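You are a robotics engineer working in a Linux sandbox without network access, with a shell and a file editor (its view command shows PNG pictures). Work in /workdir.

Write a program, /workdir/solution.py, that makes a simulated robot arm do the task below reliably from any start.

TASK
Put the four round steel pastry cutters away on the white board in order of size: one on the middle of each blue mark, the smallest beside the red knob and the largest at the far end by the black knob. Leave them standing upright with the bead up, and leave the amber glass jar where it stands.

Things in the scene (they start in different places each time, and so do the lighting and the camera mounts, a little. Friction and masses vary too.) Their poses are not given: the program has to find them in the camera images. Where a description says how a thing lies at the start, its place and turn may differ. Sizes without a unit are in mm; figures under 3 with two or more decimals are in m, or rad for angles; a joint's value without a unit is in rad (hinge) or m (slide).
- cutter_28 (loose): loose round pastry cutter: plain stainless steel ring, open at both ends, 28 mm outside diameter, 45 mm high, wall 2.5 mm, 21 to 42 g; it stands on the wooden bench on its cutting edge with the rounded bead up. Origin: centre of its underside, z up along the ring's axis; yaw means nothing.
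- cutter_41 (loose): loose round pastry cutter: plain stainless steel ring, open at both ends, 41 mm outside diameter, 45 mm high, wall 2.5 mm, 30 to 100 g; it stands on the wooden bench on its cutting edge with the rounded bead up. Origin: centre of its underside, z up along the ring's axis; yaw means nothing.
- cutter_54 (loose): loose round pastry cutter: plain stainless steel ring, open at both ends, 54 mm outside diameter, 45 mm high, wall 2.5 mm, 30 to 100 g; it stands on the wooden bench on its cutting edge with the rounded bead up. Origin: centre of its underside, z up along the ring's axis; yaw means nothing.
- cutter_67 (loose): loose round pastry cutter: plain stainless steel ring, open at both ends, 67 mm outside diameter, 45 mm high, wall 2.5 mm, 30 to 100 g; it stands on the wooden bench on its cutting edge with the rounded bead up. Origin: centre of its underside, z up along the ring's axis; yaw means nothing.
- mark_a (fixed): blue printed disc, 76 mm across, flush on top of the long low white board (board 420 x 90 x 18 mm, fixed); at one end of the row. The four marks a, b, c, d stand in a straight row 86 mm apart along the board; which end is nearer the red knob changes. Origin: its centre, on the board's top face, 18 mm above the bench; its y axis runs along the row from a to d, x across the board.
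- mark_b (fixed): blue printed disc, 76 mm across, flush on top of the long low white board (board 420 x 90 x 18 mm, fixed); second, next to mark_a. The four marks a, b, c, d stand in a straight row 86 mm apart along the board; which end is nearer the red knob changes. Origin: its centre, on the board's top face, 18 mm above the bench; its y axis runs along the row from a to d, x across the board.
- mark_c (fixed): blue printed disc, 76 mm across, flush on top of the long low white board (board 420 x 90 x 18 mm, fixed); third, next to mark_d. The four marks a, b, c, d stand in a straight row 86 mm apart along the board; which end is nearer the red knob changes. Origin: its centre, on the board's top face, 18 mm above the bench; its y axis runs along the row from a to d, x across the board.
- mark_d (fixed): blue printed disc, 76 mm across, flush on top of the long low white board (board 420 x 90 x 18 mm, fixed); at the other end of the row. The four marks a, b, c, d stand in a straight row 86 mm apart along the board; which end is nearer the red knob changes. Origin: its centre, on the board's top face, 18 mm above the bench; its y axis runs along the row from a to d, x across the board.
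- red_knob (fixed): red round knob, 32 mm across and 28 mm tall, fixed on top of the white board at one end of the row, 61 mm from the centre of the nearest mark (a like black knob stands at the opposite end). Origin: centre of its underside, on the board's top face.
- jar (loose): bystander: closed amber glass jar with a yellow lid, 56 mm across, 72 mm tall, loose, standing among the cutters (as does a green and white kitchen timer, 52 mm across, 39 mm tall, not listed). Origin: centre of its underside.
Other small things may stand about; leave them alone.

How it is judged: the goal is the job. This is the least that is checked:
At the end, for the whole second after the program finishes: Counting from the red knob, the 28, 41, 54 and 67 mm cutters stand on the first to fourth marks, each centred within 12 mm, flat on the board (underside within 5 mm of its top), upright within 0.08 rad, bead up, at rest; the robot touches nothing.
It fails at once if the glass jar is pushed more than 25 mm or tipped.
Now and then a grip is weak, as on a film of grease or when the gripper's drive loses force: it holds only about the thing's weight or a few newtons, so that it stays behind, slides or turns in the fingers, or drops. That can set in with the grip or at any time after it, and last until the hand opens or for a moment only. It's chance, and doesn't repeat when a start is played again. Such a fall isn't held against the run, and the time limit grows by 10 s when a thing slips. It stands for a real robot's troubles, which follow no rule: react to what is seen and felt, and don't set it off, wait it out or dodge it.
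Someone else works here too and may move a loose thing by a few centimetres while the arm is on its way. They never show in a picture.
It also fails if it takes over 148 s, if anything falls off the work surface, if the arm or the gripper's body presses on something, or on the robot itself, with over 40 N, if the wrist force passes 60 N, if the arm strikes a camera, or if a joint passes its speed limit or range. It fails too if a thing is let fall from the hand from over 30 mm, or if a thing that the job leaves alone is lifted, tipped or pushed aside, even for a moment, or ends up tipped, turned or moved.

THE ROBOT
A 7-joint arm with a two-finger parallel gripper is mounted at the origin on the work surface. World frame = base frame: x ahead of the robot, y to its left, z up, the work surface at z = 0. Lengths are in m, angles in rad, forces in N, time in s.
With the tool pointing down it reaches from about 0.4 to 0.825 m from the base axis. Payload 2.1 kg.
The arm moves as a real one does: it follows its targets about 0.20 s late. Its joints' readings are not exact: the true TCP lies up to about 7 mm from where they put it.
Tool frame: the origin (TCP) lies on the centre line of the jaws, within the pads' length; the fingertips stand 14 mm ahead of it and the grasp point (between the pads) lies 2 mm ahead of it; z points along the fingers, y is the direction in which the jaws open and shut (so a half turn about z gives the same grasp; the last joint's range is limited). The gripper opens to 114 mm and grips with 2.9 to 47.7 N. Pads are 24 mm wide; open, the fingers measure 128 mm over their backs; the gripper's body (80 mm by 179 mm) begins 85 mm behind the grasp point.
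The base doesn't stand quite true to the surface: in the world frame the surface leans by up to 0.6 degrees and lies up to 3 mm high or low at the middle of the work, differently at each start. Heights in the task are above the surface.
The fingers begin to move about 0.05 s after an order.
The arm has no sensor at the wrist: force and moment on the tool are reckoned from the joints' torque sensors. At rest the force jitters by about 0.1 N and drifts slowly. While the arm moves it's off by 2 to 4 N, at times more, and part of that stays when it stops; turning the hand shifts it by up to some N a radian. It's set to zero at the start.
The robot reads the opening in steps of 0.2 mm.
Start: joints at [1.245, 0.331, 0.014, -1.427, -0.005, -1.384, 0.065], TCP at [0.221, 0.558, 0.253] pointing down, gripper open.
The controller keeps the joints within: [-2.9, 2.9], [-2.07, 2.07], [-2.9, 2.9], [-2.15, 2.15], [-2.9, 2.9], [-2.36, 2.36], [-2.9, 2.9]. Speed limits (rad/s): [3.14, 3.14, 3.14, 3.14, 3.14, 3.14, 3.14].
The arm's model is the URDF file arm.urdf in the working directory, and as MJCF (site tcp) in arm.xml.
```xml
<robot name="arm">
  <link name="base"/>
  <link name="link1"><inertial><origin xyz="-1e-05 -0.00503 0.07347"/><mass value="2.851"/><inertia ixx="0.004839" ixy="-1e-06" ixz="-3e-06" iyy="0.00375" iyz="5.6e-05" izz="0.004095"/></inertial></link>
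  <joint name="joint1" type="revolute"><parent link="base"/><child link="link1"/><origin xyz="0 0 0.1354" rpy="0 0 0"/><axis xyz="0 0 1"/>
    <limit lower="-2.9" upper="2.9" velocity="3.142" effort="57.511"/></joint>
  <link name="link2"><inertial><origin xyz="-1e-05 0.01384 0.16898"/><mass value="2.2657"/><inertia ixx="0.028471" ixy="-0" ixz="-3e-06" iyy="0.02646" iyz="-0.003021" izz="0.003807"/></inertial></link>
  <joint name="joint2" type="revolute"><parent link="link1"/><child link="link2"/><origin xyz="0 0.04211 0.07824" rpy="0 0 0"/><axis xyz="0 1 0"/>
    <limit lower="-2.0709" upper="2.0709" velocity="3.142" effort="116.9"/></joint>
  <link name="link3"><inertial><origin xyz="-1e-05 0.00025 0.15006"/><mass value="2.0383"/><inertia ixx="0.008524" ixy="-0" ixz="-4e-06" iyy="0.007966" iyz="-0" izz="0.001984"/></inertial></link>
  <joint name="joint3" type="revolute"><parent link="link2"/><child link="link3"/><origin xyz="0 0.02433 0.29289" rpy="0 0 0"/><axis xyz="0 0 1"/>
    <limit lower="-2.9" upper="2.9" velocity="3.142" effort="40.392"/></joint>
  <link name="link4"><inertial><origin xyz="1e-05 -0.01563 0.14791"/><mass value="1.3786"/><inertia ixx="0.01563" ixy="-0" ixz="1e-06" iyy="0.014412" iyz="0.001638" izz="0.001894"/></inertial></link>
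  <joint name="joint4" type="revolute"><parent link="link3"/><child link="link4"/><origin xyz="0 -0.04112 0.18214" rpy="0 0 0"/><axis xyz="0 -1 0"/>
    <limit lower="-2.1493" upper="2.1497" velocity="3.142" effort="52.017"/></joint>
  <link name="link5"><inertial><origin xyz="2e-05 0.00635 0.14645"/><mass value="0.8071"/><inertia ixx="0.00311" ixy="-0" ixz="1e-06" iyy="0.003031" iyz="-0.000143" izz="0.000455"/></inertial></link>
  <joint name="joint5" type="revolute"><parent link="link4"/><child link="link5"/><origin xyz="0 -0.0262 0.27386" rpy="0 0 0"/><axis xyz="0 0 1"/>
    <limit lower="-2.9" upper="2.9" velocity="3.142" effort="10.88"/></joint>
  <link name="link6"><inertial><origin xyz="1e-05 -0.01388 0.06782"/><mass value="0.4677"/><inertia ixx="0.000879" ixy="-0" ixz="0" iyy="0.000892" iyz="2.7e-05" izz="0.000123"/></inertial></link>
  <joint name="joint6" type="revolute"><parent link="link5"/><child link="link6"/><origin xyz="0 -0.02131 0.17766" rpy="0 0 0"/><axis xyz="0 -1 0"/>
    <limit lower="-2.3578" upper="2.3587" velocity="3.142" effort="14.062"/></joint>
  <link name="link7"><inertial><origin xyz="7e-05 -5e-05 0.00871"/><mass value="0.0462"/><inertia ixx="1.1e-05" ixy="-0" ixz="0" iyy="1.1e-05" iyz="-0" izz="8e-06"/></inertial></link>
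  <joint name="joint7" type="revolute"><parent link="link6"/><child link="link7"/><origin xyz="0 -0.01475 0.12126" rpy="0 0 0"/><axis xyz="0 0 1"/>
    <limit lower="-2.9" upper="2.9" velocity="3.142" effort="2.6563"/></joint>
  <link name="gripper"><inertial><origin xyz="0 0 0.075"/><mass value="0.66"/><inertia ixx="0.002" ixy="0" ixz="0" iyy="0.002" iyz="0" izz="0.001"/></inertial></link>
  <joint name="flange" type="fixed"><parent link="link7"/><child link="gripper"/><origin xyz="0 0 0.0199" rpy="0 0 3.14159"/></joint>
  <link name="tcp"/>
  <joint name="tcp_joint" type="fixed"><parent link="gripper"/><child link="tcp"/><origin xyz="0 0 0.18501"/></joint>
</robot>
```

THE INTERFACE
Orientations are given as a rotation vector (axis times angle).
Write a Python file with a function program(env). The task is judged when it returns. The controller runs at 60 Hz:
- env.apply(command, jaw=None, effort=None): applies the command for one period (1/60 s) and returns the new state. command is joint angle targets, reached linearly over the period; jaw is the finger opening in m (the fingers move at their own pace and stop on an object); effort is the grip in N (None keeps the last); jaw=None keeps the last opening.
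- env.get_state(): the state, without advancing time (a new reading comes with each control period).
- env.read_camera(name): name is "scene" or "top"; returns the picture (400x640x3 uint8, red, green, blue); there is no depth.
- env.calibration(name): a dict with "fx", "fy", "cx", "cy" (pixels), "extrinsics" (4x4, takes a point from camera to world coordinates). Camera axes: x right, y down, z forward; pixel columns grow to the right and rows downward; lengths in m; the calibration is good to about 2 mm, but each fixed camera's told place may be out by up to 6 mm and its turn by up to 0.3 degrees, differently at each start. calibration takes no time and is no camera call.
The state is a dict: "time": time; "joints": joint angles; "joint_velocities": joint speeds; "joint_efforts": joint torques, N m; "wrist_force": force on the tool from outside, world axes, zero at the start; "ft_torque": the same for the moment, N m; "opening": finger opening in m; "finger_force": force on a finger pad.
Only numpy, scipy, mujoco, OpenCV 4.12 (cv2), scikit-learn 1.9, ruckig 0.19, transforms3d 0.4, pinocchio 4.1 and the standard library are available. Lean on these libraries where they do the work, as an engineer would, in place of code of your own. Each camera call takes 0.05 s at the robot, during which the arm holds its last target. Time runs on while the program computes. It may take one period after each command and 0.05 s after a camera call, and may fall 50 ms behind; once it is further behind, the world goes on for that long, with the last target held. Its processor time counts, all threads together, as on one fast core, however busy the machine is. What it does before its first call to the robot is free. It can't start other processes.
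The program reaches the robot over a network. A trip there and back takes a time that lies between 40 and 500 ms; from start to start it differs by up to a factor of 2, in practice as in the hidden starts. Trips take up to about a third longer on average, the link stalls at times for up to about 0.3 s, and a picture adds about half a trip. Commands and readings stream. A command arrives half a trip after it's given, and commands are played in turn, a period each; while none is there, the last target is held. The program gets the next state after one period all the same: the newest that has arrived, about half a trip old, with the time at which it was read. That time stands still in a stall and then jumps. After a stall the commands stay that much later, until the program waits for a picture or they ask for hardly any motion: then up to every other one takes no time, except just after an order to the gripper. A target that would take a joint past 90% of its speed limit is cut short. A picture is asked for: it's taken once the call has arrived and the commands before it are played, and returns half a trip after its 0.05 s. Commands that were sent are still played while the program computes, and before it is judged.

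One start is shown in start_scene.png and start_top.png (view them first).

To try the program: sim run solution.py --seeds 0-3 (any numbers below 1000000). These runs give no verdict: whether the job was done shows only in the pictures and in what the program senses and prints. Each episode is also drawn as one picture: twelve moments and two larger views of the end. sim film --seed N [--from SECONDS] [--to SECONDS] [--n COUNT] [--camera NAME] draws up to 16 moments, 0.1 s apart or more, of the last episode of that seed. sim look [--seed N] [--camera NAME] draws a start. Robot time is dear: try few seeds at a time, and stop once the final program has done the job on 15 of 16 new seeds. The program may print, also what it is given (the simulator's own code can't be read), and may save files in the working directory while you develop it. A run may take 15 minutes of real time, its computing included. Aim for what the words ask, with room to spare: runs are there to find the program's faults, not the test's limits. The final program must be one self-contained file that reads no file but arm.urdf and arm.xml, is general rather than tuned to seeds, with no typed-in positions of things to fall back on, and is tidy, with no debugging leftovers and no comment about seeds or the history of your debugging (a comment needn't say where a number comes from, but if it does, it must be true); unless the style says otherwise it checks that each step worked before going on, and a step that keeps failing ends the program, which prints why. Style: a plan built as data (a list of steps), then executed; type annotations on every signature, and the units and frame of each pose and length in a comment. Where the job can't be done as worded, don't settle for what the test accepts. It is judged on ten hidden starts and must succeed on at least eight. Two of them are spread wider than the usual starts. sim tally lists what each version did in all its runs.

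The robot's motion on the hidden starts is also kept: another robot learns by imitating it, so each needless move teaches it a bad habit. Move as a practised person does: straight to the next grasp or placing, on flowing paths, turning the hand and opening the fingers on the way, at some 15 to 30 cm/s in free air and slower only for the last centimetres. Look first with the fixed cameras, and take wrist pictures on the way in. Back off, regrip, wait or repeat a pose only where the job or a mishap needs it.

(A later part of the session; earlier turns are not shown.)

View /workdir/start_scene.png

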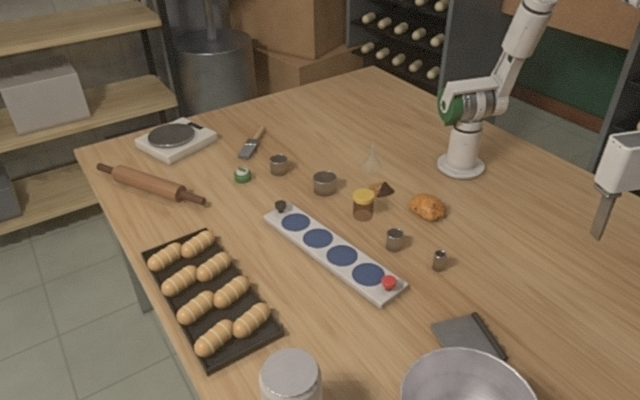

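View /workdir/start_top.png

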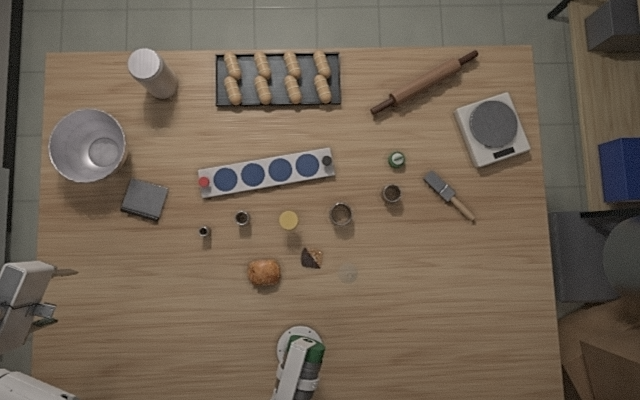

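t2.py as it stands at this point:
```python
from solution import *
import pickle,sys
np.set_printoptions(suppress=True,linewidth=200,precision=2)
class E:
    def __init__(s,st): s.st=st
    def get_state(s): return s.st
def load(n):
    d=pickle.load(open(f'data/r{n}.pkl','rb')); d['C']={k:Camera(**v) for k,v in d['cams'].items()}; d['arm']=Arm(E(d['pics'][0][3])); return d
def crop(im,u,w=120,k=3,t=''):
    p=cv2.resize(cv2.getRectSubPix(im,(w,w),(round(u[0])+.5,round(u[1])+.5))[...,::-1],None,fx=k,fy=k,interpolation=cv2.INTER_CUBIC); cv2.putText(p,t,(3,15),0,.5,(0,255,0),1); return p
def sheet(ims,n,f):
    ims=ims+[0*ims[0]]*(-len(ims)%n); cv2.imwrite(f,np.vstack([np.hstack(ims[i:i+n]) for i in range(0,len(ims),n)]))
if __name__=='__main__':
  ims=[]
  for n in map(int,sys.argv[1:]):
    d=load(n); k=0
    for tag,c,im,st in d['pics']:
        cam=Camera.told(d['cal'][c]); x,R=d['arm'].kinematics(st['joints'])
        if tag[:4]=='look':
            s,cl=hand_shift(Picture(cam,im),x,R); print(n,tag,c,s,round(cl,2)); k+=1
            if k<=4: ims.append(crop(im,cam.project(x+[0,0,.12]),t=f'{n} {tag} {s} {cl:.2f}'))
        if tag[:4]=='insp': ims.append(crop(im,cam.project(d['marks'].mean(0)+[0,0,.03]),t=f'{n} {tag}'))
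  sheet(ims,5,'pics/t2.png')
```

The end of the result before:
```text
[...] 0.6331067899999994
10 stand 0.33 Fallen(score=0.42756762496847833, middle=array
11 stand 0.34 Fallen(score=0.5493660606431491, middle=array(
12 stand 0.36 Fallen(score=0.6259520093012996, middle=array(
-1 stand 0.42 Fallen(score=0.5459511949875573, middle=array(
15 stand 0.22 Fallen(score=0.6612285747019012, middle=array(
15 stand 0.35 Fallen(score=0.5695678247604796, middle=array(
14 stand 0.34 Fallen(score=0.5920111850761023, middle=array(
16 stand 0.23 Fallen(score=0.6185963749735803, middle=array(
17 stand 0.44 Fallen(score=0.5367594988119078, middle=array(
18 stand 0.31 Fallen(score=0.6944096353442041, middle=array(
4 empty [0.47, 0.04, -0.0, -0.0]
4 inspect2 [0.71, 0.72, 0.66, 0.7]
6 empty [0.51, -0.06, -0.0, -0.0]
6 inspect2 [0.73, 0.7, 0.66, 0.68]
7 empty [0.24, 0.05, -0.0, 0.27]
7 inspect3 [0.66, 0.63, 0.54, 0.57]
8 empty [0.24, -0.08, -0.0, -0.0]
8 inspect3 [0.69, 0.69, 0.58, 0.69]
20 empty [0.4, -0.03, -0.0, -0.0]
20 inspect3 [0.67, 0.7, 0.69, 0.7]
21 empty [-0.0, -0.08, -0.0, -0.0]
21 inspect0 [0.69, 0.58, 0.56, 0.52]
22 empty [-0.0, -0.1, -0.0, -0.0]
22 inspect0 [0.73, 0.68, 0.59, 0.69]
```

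```bash
cd /workdir; sim run solution.py --seeds 103,200-206 | grep -v drawn
```

```text
seed 103: ran (27.67 s, 0.38 s of it while the program computed)
  peaks (forces smoothed over 0.04 s; joint_speed as a share of its limit): {'wrist_N': 10.71, 'joint_speed': 0.23}; upsets: ['cutter_28 was moved 18 mm at 1.7 s']
  printed:
    Done: the cutters are seen [2.9 2.7 7.4 4.7] mm from the middles of their marks.
seed 200: ran (30.92 s, 0.34 s of it while the program computed)
  peaks (forces smoothed over 0.04 s; joint_speed as a share of its limit): {'wrist_N': 9.8, 'joint_speed': 0.19}
  printed:
    Done: the cutters are seen [2.5 2.  2.5 3.4] mm from the middles of their marks.
seed 201: ran (32.19 s, 0.3 s of it while the program computed)
  peaks (forces smoothed over 0.04 s; joint_speed as a share of its limit): {'wrist_N': 11.51, 'joint_speed': 0.27}
  printed:
    Done: the cutters are seen [3.9 1.6 2.3 2.4] mm from the middles of their marks.
seed 202: ran (35.94 s, 0.38 s of it while the program computed)
  peaks (forces smoothed over 0.04 s; joint_speed as a share of its limit): {'wrist_N': 9.41, 'joint_speed': 0.28}
  printed:
    19.4 s, set_down, 67 mm cutter: it slipped from the fingers
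    Done: the cutters are seen [2.5 6.8 7.2 3.6] mm from the middles of their marks.
seed 203: ran (32.54 s, 0.36 s of it while the program computed)
  peaks (forces smoothed over 0.04 s; joint_speed as a share of its limit): {'wrist_N': 10.46, 'joint_speed': 0.2}; upsets: ['cutter_28 was moved 23 mm at 10.2 s']
  printed:
    Done: the cutters are seen [2.8 1.7 2.3 2.3] mm from the middles of their marks.
seed 204: ran (33.85 s, 0.42 s of it while the program computed)
  peaks (forces smoothed over 0.04 s; joint_speed as a share of its limit): {'wrist_N': 9.07, 'joint_speed': 0.21}
  printed:
    19.1 s, set_down, 41 mm cutter: it slipped from the fingers
    Done: the cutters are seen [2.  3.2 5.9 2.8] mm from the middles of their marks.
seed 205: ran (33.18 s, 0.44 s of it while the program computed)
  peaks (forces smoothed over 0.04 s; joint_speed as a share of its limit): {'wrist_N': 9.99, 'joint_speed': 0.24}; upsets: ['cutter_28 was moved 21 mm at 9.4 s']
  printed:
    Done: the cutters are seen [2.9 2.8 2.4 3.4] mm from the middles of their marks.
seed 206: ran (30.77 s, 0.41 s of it while the program computed)
  peaks (forces smoothed over 0.04 s; joint_speed as a share of its limit): {'wrist_N': 9.17, 'joint_speed': 0.2}; upsets: ['cutter_28 was moved 22 mm at 9.5 s']
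  printed:
    Done: the cutters are seen [3.2 4.1 1.4 5.7] mm from the middles of their marks.
8 run
```

```bash
cd /workdir; cat solution.py rec.py after.py > dev.py; sim run dev.py --seeds 103,202,204 | grep -v drawn; cat > t20.py <<'E'
from t2 import *
import glob
F=[];E=[]
for f in sorted(glob.glob('data/[gs]*.pkl')):
    d=pickle.load(open(f,'rb')); top,sc=[Picture(Camera.told(d['cal_'+c]),d[c][0]) for c in('top','scene')]
    m=find_marks([top,sc]); sk=(m[1]-m[0]).mean(0)
    E.append([s.by_scene-s.by_top-sk for s in[sight_cutter(top,sc,c,D/2,sk) for c,D in zip(bead_candidates(top,0),DIAMETERS)]]+[sk])
    F.append(survey(top,sc)[1])
print(np.mean(F,0)*1e3,np.std(F,0)*1e3/6,'\n',np.mean(E,0)*1e3)
E
python3 t20.py
```

```text
seed 103: ran (34.88 s, 0.65 s of it while the program computed)
  peaks (forces smoothed over 0.04 s; joint_speed as a share of its limit): {'wrist_N': 11.29, 'joint_speed': 0.29}; upsets: ['cutter_28 was moved 18 mm at 1.8 s']
  printed:
    11.7 s, set_down, 54 mm cutter: it slipped from the fingers
    Done: the cutters are seen [2.5 3.  6.6 4.7] mm from the middles of their marks.
    r27 
    approach0@0.4 look0@2.6 [True [-1.8  2.   0.2]] [True [3.3 2.6 2.3]] <0 0.23 [-8.  -4.8]> <0 0.81 [  1.6 -16. ]> descend0@3.3 grip0@4.1 [-0.9  0.  -0.4] set_down0@4.6 dz1.6 release0@7.7 
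    approach2@7.9 look2@9.3 [True [-0.6 -0.1  0.4]] <2 0.62 [-1.2 -0.8]> descend2@9.8 grip2@10.5 [-0.7  0.  -0.4] set_down2@10.9 recover2@11.7 <2 0.53 [-0.8 -0.8]> 
    approach2@11.9 look2@12.7 [True [ 0.3  0.  -0.2]] <2 0.58 [ 0.  -0.8]> descend2@13.1 grip2@13.8 [-0.7  0.  -0.4] set_down2@14.2 dz1.6 release2@17.2 
    approach3@17.5 look3@18.9 [True [ 1.6 -0.1  0.6]] <3 0.47 [0.  0.4]> <3 0.47 [0.  0.4]> descend3@19.3 grip3@20.1 [-0.6  0.  -0.4] set_down3@20.6 dz1.0 release3@22.7 
    approach1@22.9 look1@24.2 [True [ 0.6  0.7 -1.1]] <1 0.76 [ 0.  -1.6]> descend1@24.6 grip1@25.4 [-0.6  0.  -0.4] set_down1@25.8 dz0.5 release1@28.1 withdraw1@28.4 inspect1@29.5 <0 0.71 [-0.4 -0.4]> <1 0.68 [-1.2  2.8]> <2 0.70 [0. 0.]> <3 0.52 [1.2 0. ]> 
    TOP 0.83 [-2.3  1.6] TOP 0.83 [-1.4  0.4] TOP 0.83 [3.1 4.3] TOP 0.81 [1.6 0.4]
seed 202: ran (38.58 s, 0.46 s of it while the program computed)
  peaks (forces smoothed over 0.04 s; joint_speed as a share of its limit): {'wrist_N': 10.49, 'joint_speed': 0.28}
  printed:
    26.1 s, set_down, 28 mm cutter: it slipped from the fingers
    Done: the cutters are seen [3.2 6.8 6.3 2.8] mm from the middles of their marks.
    r26 
    approach1@0.5 look1@3.0 [True [-1.7  1.4  0.6]] [True [0.8 0.8 0.6]] <1 0.68 [ 0.4 -2. ]> descend1@3.9 grip1@4.6 [-0.9  0.  -0.7] set_down1@5.1 dz-0.0 release1@8.3 
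    approach2@8.6 look2@10.1 [True [0. 0. 0.]] <2 0.62 [-0.4 -2. ]> descend2@10.6 grip2@11.3 [-0.7  0.  -0.7] set_down2@11.8 dz-0.1 release2@14.7 
    approach3@14.9 look3@16.8 [True [ 2.  -0.3  1.3]] <3 0.70 [0.4 0. ]> descend3@17.4 grip3@18.1 [-0.2  0.  -0.7] set_down3@18.6 dz0.3 release3@21.7 
    approach0@22.0 look0@23.5 [True [ 0.3 -0.6  0.3]] <0 0.71 [-1.2 -0.4]> descend0@24.0 grip0@24.7 [-0.5  0.  -0.7] set_down0@25.2 recover0@26.1 <0 0.74 [-2.4  0.8]> 
    approach0@26.4 look0@27.1 [True [-0.3 -0.   0.2]] <0 0.70 [0. 0.]> descend0@27.6 grip0@28.3 [-0.6  0.  -0.7] set_down0@28.8 dz0.7 release0@32.2 withdraw0@32.5 inspect0@33.6 <0 0.73 [-0.4  3.2]> <1 0.70 [0.8 1.6]> <2 0.73 [ 0.  -0.4]> <3 0.69 [0.8 0.4]> 
    TOP 0.85 [-1.1  1.6] TOP 0.85 [2.5 4.9] TOP 0.84 [2.8 4.6] TOP 0.83 [2.2 1.3]
seed 204: ran (32.55 s, 0.48 s of it while the program computed)
  peaks (forces smoothed over 0.04 s; joint_speed as a share of its limit): {'wrist_N': 9.07, 'joint_speed': 0.21}
  printed:
    Done: the cutters are seen [2.  2.4 5.9 2.5] mm from the middles of their marks.
    r25 
    approach2@0.4 look2@3.2 [True [-0.   1.  -0.8]] [True [0.7 0.9 0.6]] <2 0.58 [ 0.4 -0.4]> descend2@3.9 grip2@4.6 [-0.7  0.  -0.5] set_down2@5.0 dz1.3 release2@7.9 
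    approach3@8.2 look3@10.1 [True [ 2.2 -0.8  1.3]] <3 0.62 [-1.2  0.4]> descend3@10.5 grip3@11.2 [-0.5  0.  -0.5] set_down3@11.7 dz0.0 release3@14.8 
    approach1@15.0 look1@16.7 [True [ 0.1  0.1 -0.2]] <1 0.61 [0.8 0. ]> descend1@17.1 grip1@17.8 [-0.6  0.  -0.5] set_down1@18.2 dz0.6 release1@20.8 
    approach0@21.0 look0@22.4 [True [ 0.1  0.1 -0.1]] <0 0.67 [ 0.8 -0.4]> descend0@22.8 grip0@23.5 [-0.6  0.  -0.5] set_down0@24.0 dz0.4 release0@26.2 withdraw0@26.5 inspect0@27.6 <0 0.73 [0. 2.]> <1 0.69 [0.4 0. ]> <2 0.69 [0.4 0. ]> <3 0.66 [ 0.8 -0.4]> 
    TOP 0.85 [0.1 0.7] TOP 0.85 [-0.5  0.4] TOP 0.85 [2.8 3.4] TOP 0.84 [-0.2  0.7]
3 run
[-0.    0.01  0.16  0.36  0.04  0.  ] [0.02 0.02 0.37 0.65 0.61 0.  ] 
 [[-0.36  0.13  0.  ]
 [ 0.34  0.15  0.  ]
 [-0.11 -0.06  0.  ]
 [-0.31  0.13  0.  ]
 [-0.15 -0.49  0.  ]]
```

```bash
cd /workdir; sim run solution.py --seeds 207-215; sim tally | tail -30
```

```text
seed 207: ran (30.32 s, 0.48 s of it while the program computed)
  peaks (forces smoothed over 0.04 s; joint_speed as a share of its limit): {'wrist_N': 10.77, 'joint_speed': 0.24}; upsets: ['cutter_28 was moved 16 mm at 2.9 s']
  printed:
    Done: the cutters are seen [2.9 4.3 3.  5.2] mm from the middles of their marks.
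seed 208: ran (28.74 s, 0.43 s of it while the program computed)
  peaks (forces smoothed over 0.04 s; joint_speed as a share of its limit): {'wrist_N': 10.57, 'joint_speed': 0.29}
  printed:
    Done: the cutters are seen [4.5 2.3 2.2 1.8] mm from the middles of their marks.
seed 209: ran (35.78 s, 0.38 s of it while the program computed)
  peaks (forces smoothed over 0.04 s; joint_speed as a share of its limit): {'wrist_N': 10.72, 'joint_speed': 0.25}
  printed:
    20.4 s, set_down, 28 mm cutter: it slipped from the fingers
    Done: the cutters are seen [1.3 4.5 5.1 1.3] mm from the middles of their marks.
seed 210: ran (34.52 s, 0.42 s of it while the program computed)
  peaks (forces smoothed over 0.04 s; joint_speed as a share of its limit): {'wrist_N': 9.97, 'joint_speed': 0.32}; upsets: ['cutter_28 was moved 23 mm at 2.4 s']
  printed:
    Done: the cutters are seen [5.9 5.9 2.5 1.6] mm from the middles of their marks.
seed 211: ran (33.0 s, 0.25 s of it while the program computed)
  peaks (forces smoothed over 0.04 s; joint_speed as a share of its limit): {'wrist_N': 10.53, 'joint_speed': 0.49}; upsets: ['cutter_28 was moved 22 mm at 19.3 s']
  printed:
    5.9 s, set_down, 67 mm cutter: it slipped from the fingers
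    Done: the cutters are seen [2.7 1.3 4.  2.9] mm from the middles of their marks.
seed 212: ran (30.57 s, 0.39 s of it while the program computed)
  peaks (forces smoothed over 0.04 s; joint_speed as a share of its limit): {'wrist_N': 7.86, 'joint_speed': 0.19}
  printed:
    Done: the cutters are seen [0.8 2.9 2.  2. ] mm from the middles of their marks.
seed 213: ran (29.74 s, 0.37 s of it while the program computed)
  peaks (forces smoothed over 0.04 s; joint_speed as a share of its limit): {'wrist_N': 8.49, 'joint_speed': 0.21}
  printed:
    Done: the cutters are seen [3.2 2.3 3.2 4.8] mm from the middles of their marks.
seed 214: ran (30.54 s, 0.58 s of it while the program computed)
  peaks (forces smoothed over 0.04 s; joint_speed as a share of its limit): {'wrist_N': 8.96, 'joint_speed': 0.2}; upsets: ['cutter_28 was moved 24 mm at 2.7 s']
  printed:
    Done: the cutters are seen [5.8 2.4 2.  6.6] mm from the middles of their marks.
seed 215: ran (30.0 s, 0.38 s of it while the program computed)
  peaks (forces smoothed over 0.04 s; joint_speed as a share of its limit): {'wrist_N': 10.89, 'joint_speed': 0.3}; upsets: ['cutter_28 was moved 25 mm at 2.4 s']
  printed:
    Done: the cutters are seen [1.6 1.6 1.6 2.4] mm from the middles of their marks.
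seed 207 drawn, picture: /workdir/pics/film_91_207.png
seed 208 drawn, picture: /workdir/pics/film_91_208.png
seed 209 drawn, picture: /workdir/pics/film_91_209.png
seed 210 drawn, picture: /workdir/pics/film_91_210.png
seed 211 drawn, picture: /workdir/pics/film_91_211.png
seed 212 drawn, picture: /workdir/pics/film_91_212.png
seed 213 drawn, picture: /workdir/pics/film_91_213.png
seed 214 drawn, picture: /workdir/pics/film_91_214.png
seed 215 drawn, picture: /workdir/pics/film_91_215.png
9 run
versions 1-2: 13 runs
version 3, dev.py: 4 runs, on seeds 2-5; peak wrist force 13 N, highest fall 0 mm, largest shift of a thing to be left alone 0 mm
version 4, dev.py: 6 runs, on seeds 6-11; peak wrist force 13 N, highest fall 0 mm, largest shift of a thing to be left alone 0 mm
version 5, devdrop.py: 4 runs, on seeds 12-15; peak wrist force 46 N, highest fall 77 mm, largest shift of a thing to be left alone 0 mm
version 6, devdrop.py: 3 runs, on seeds 13-15; peak wrist force 22 N, highest fall 56 mm, largest shift of a thing to be left alone 0 mm
version 7, devflip.py: 3 runs, on seeds 7-9; peak wrist force 14 N, highest fall 56 mm, largest shift of a thing to be left alone 0 mm
version 8, grab.py: 25 runs, on seeds 20-43,103; peak wrist force 0 N, highest fall 0 mm, largest shift of a thing to be left alone 0 mm
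version 9, dev.py: 3 runs, on seeds 22,27,31; peak wrist force 10 N, highest fall 0 mm, largest shift of a thing to be left alone 0 mm
version 10, devdrop.py: 1 runs, on seeds 8; peak wrist force 10 N, highest fall 74 mm, largest shift of a thing to be left alone 0 mm
version 11, devdrop.py: 1 runs, on seeds 9; peak wrist force 11 N, highest fall 59 mm, largest shift of a thing to be left alone 0 mm
version 12, solution.py: 8 runs, on seeds 100-107; peak wrist force 13 N, highest fall 0 mm, largest shift of a thing to be left alone 0 mm
version 13, solution.py as it stands: 17 runs, on seeds 103,200-215; peak wrist force 12 N, highest fall 0 mm, largest shift of a thing to be left alone 0 mm
version 14, dev.py: 3 runs, on seeds 103,202,204; peak wrist force 11 N, highest fall 0 mm, largest shift of a thing to be left alone 0 mm
```

```bash
cd /workdir; python3 -c "
import cv2,glob,numpy as np
I=[]
for s in range(200,216):
    im=cv2.imread(sorted(glob.glob(f'pics/film_*_{s}.png'))[0])[675:]; c=cv2.resize(im[110:300,150:450],None,fx=1.55,fy=1.55,interpolation=cv2.INTER_CUBIC); cv2.putText(c,str(s),(3,15),0,.5,(0,255,0)); I.append(c)
cv2.imwrite('pics/end.png',np.vstack([np.hstack(I[i:i+4]) for i in range(0,16,4)]))"
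mkdir -p scratch; mv p[0-9]*.py t[0-9]*.py dev*.py ed.py rec.py after.py drop.py exp.py per.py hand*.py ve.py cue.py mont.py grab.py g.txt data scratch/; grep -n -i -E "seed|debug|pickle|open\(" solution.py; python3 -c "
import ast
for n in ast.walk(ast.parse(open('solution.py').read())):
    if isinstance(n,ast.FunctionDef) and (n.returns is None or any(a.annotation is None and a.arg!='self' for a in n.args.args)): print('unannotated',n.name)"; ls
```

View /workdir/pics/end.png

```text
arm.urdf
arm.xml
pics
reach.py
scratch
solution.py
start_scene.png
start_top.png
```

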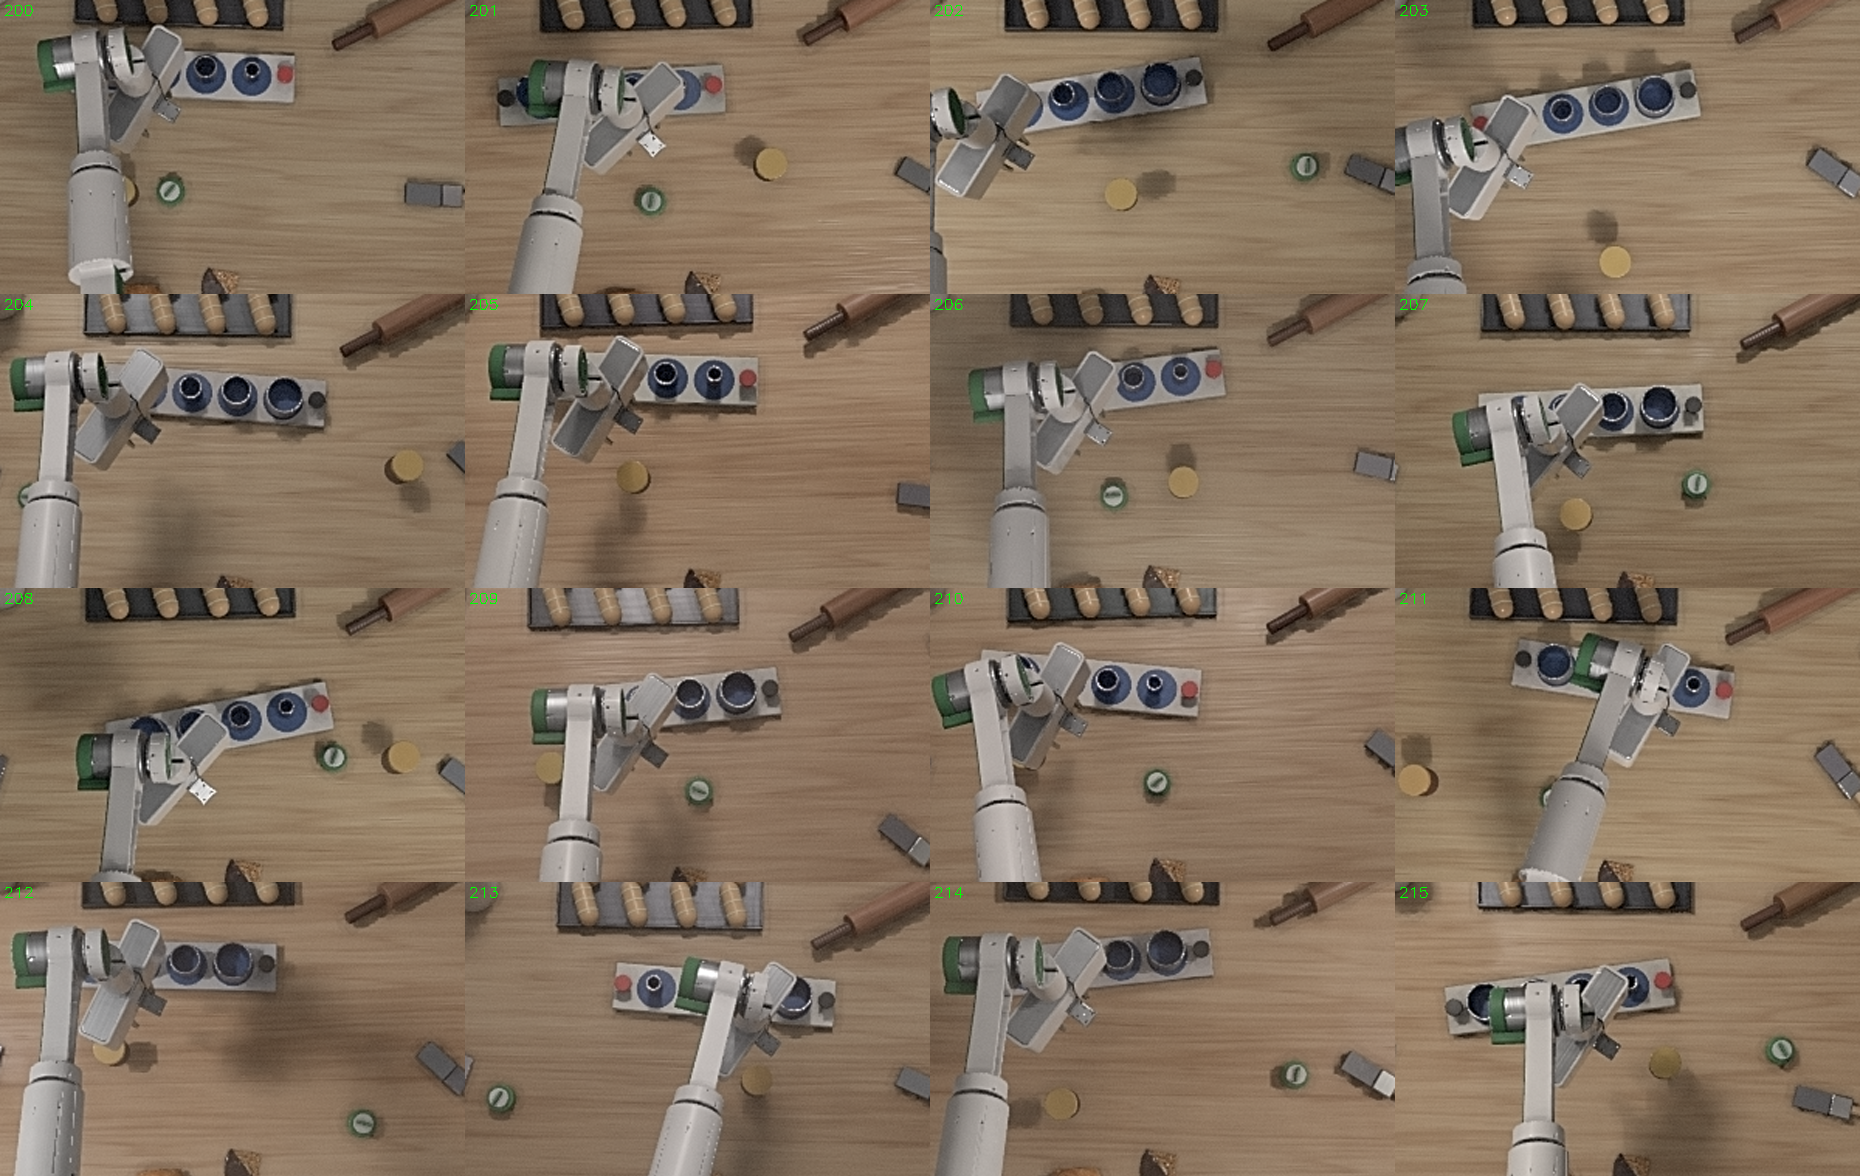

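```bash
cd /workdir; mv reach.py scratch/; python3 -c "
import cv2,glob,numpy as np
I=[]
for s in range(200,216):
    im=cv2.imread(sorted(glob.glob(f'pics/film_*_{s}.png'))[0])[675:,600:]; c=cv2.resize(im[195:375,180:440],None,fx=1.8,fy=1.8,interpolation=cv2.INTER_CUBIC); cv2.putText(c,str(s),(3,15),0,.5,(0,255,0)); I.append(c)
cv2.imwrite('pics/end.png',np.vstack([np.hstack(I[i:i+4]) for i in range(0,16,4)]))"
```

View /workdir/pics/end.png

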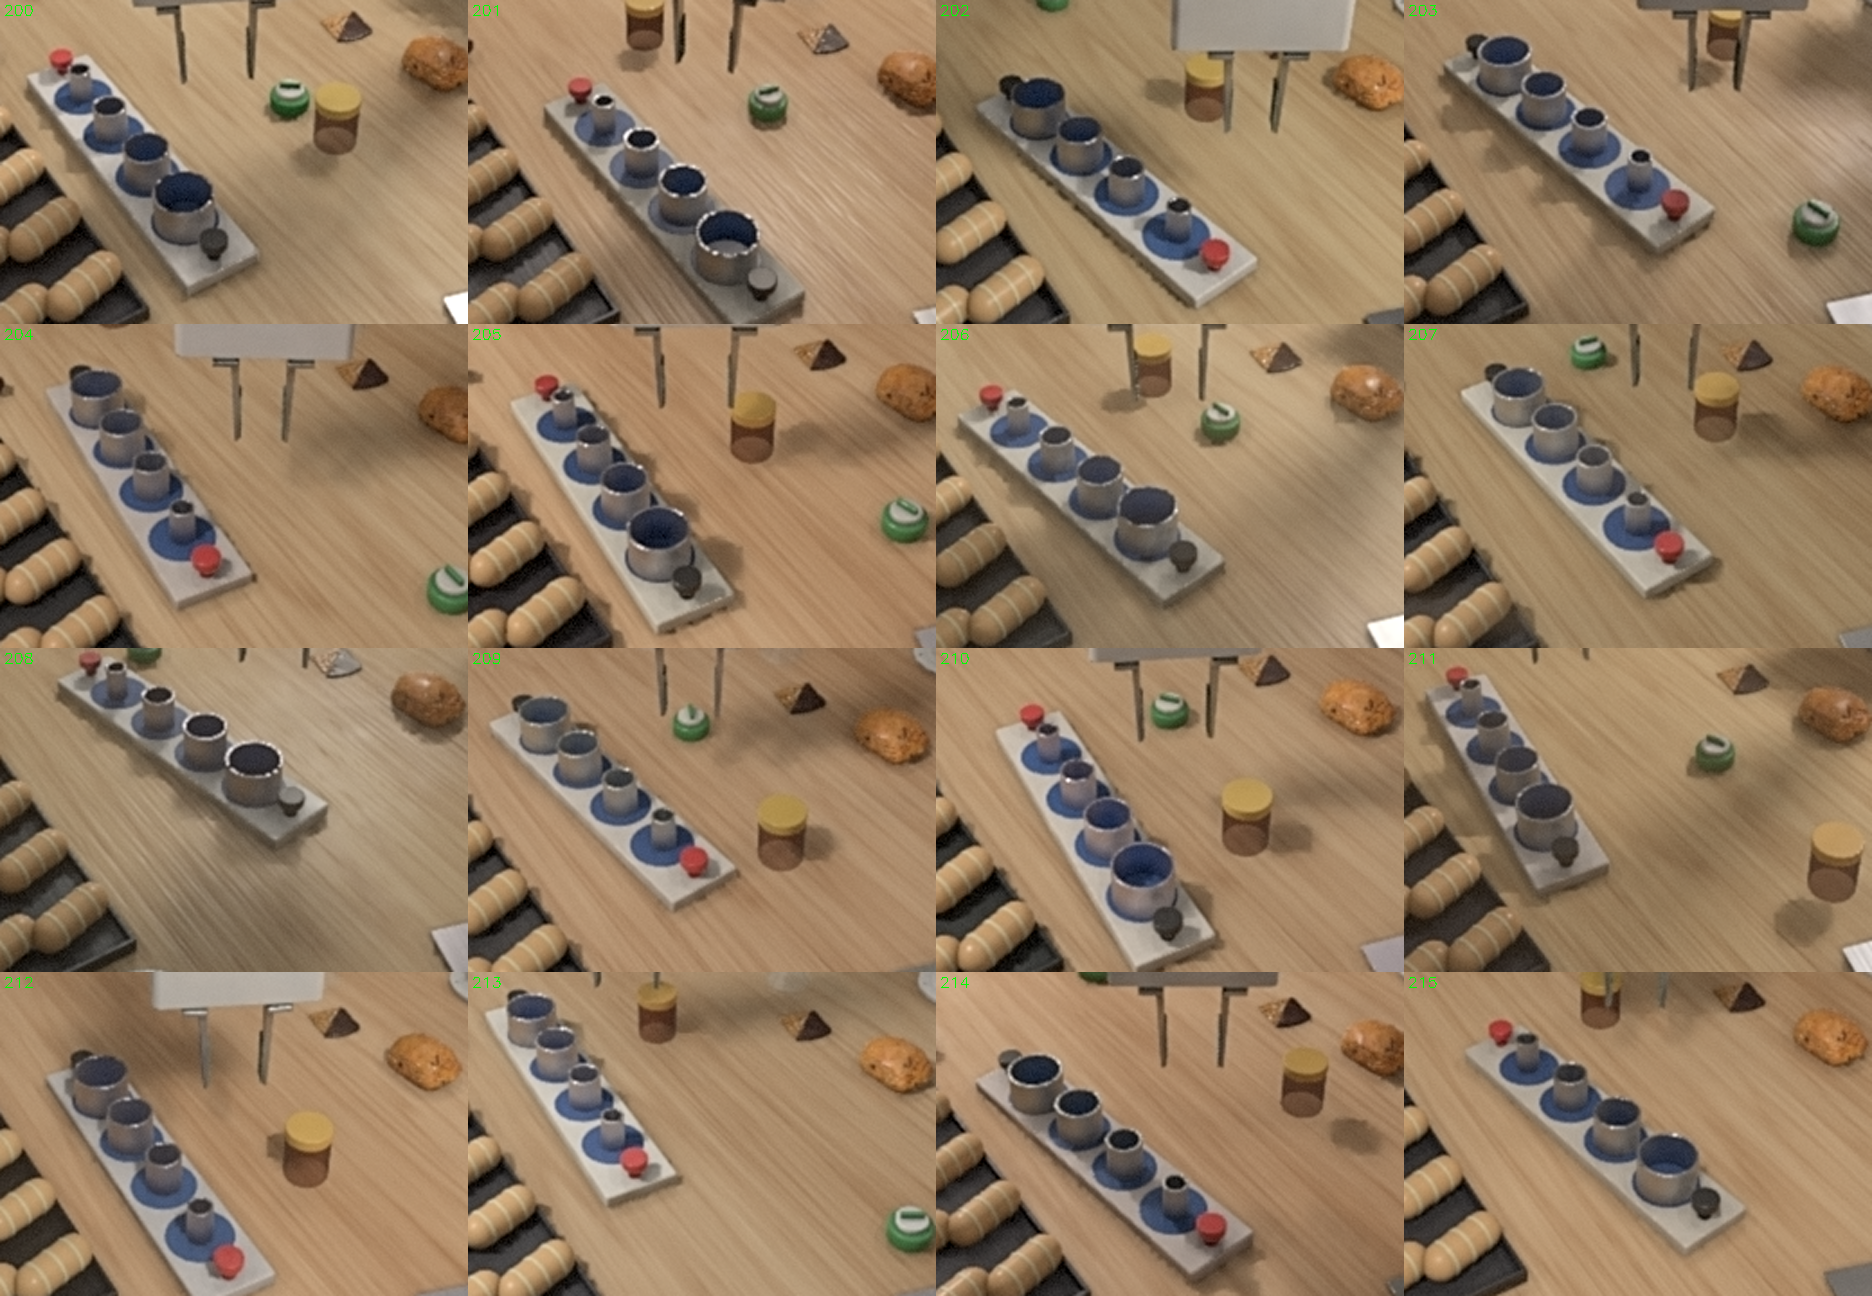

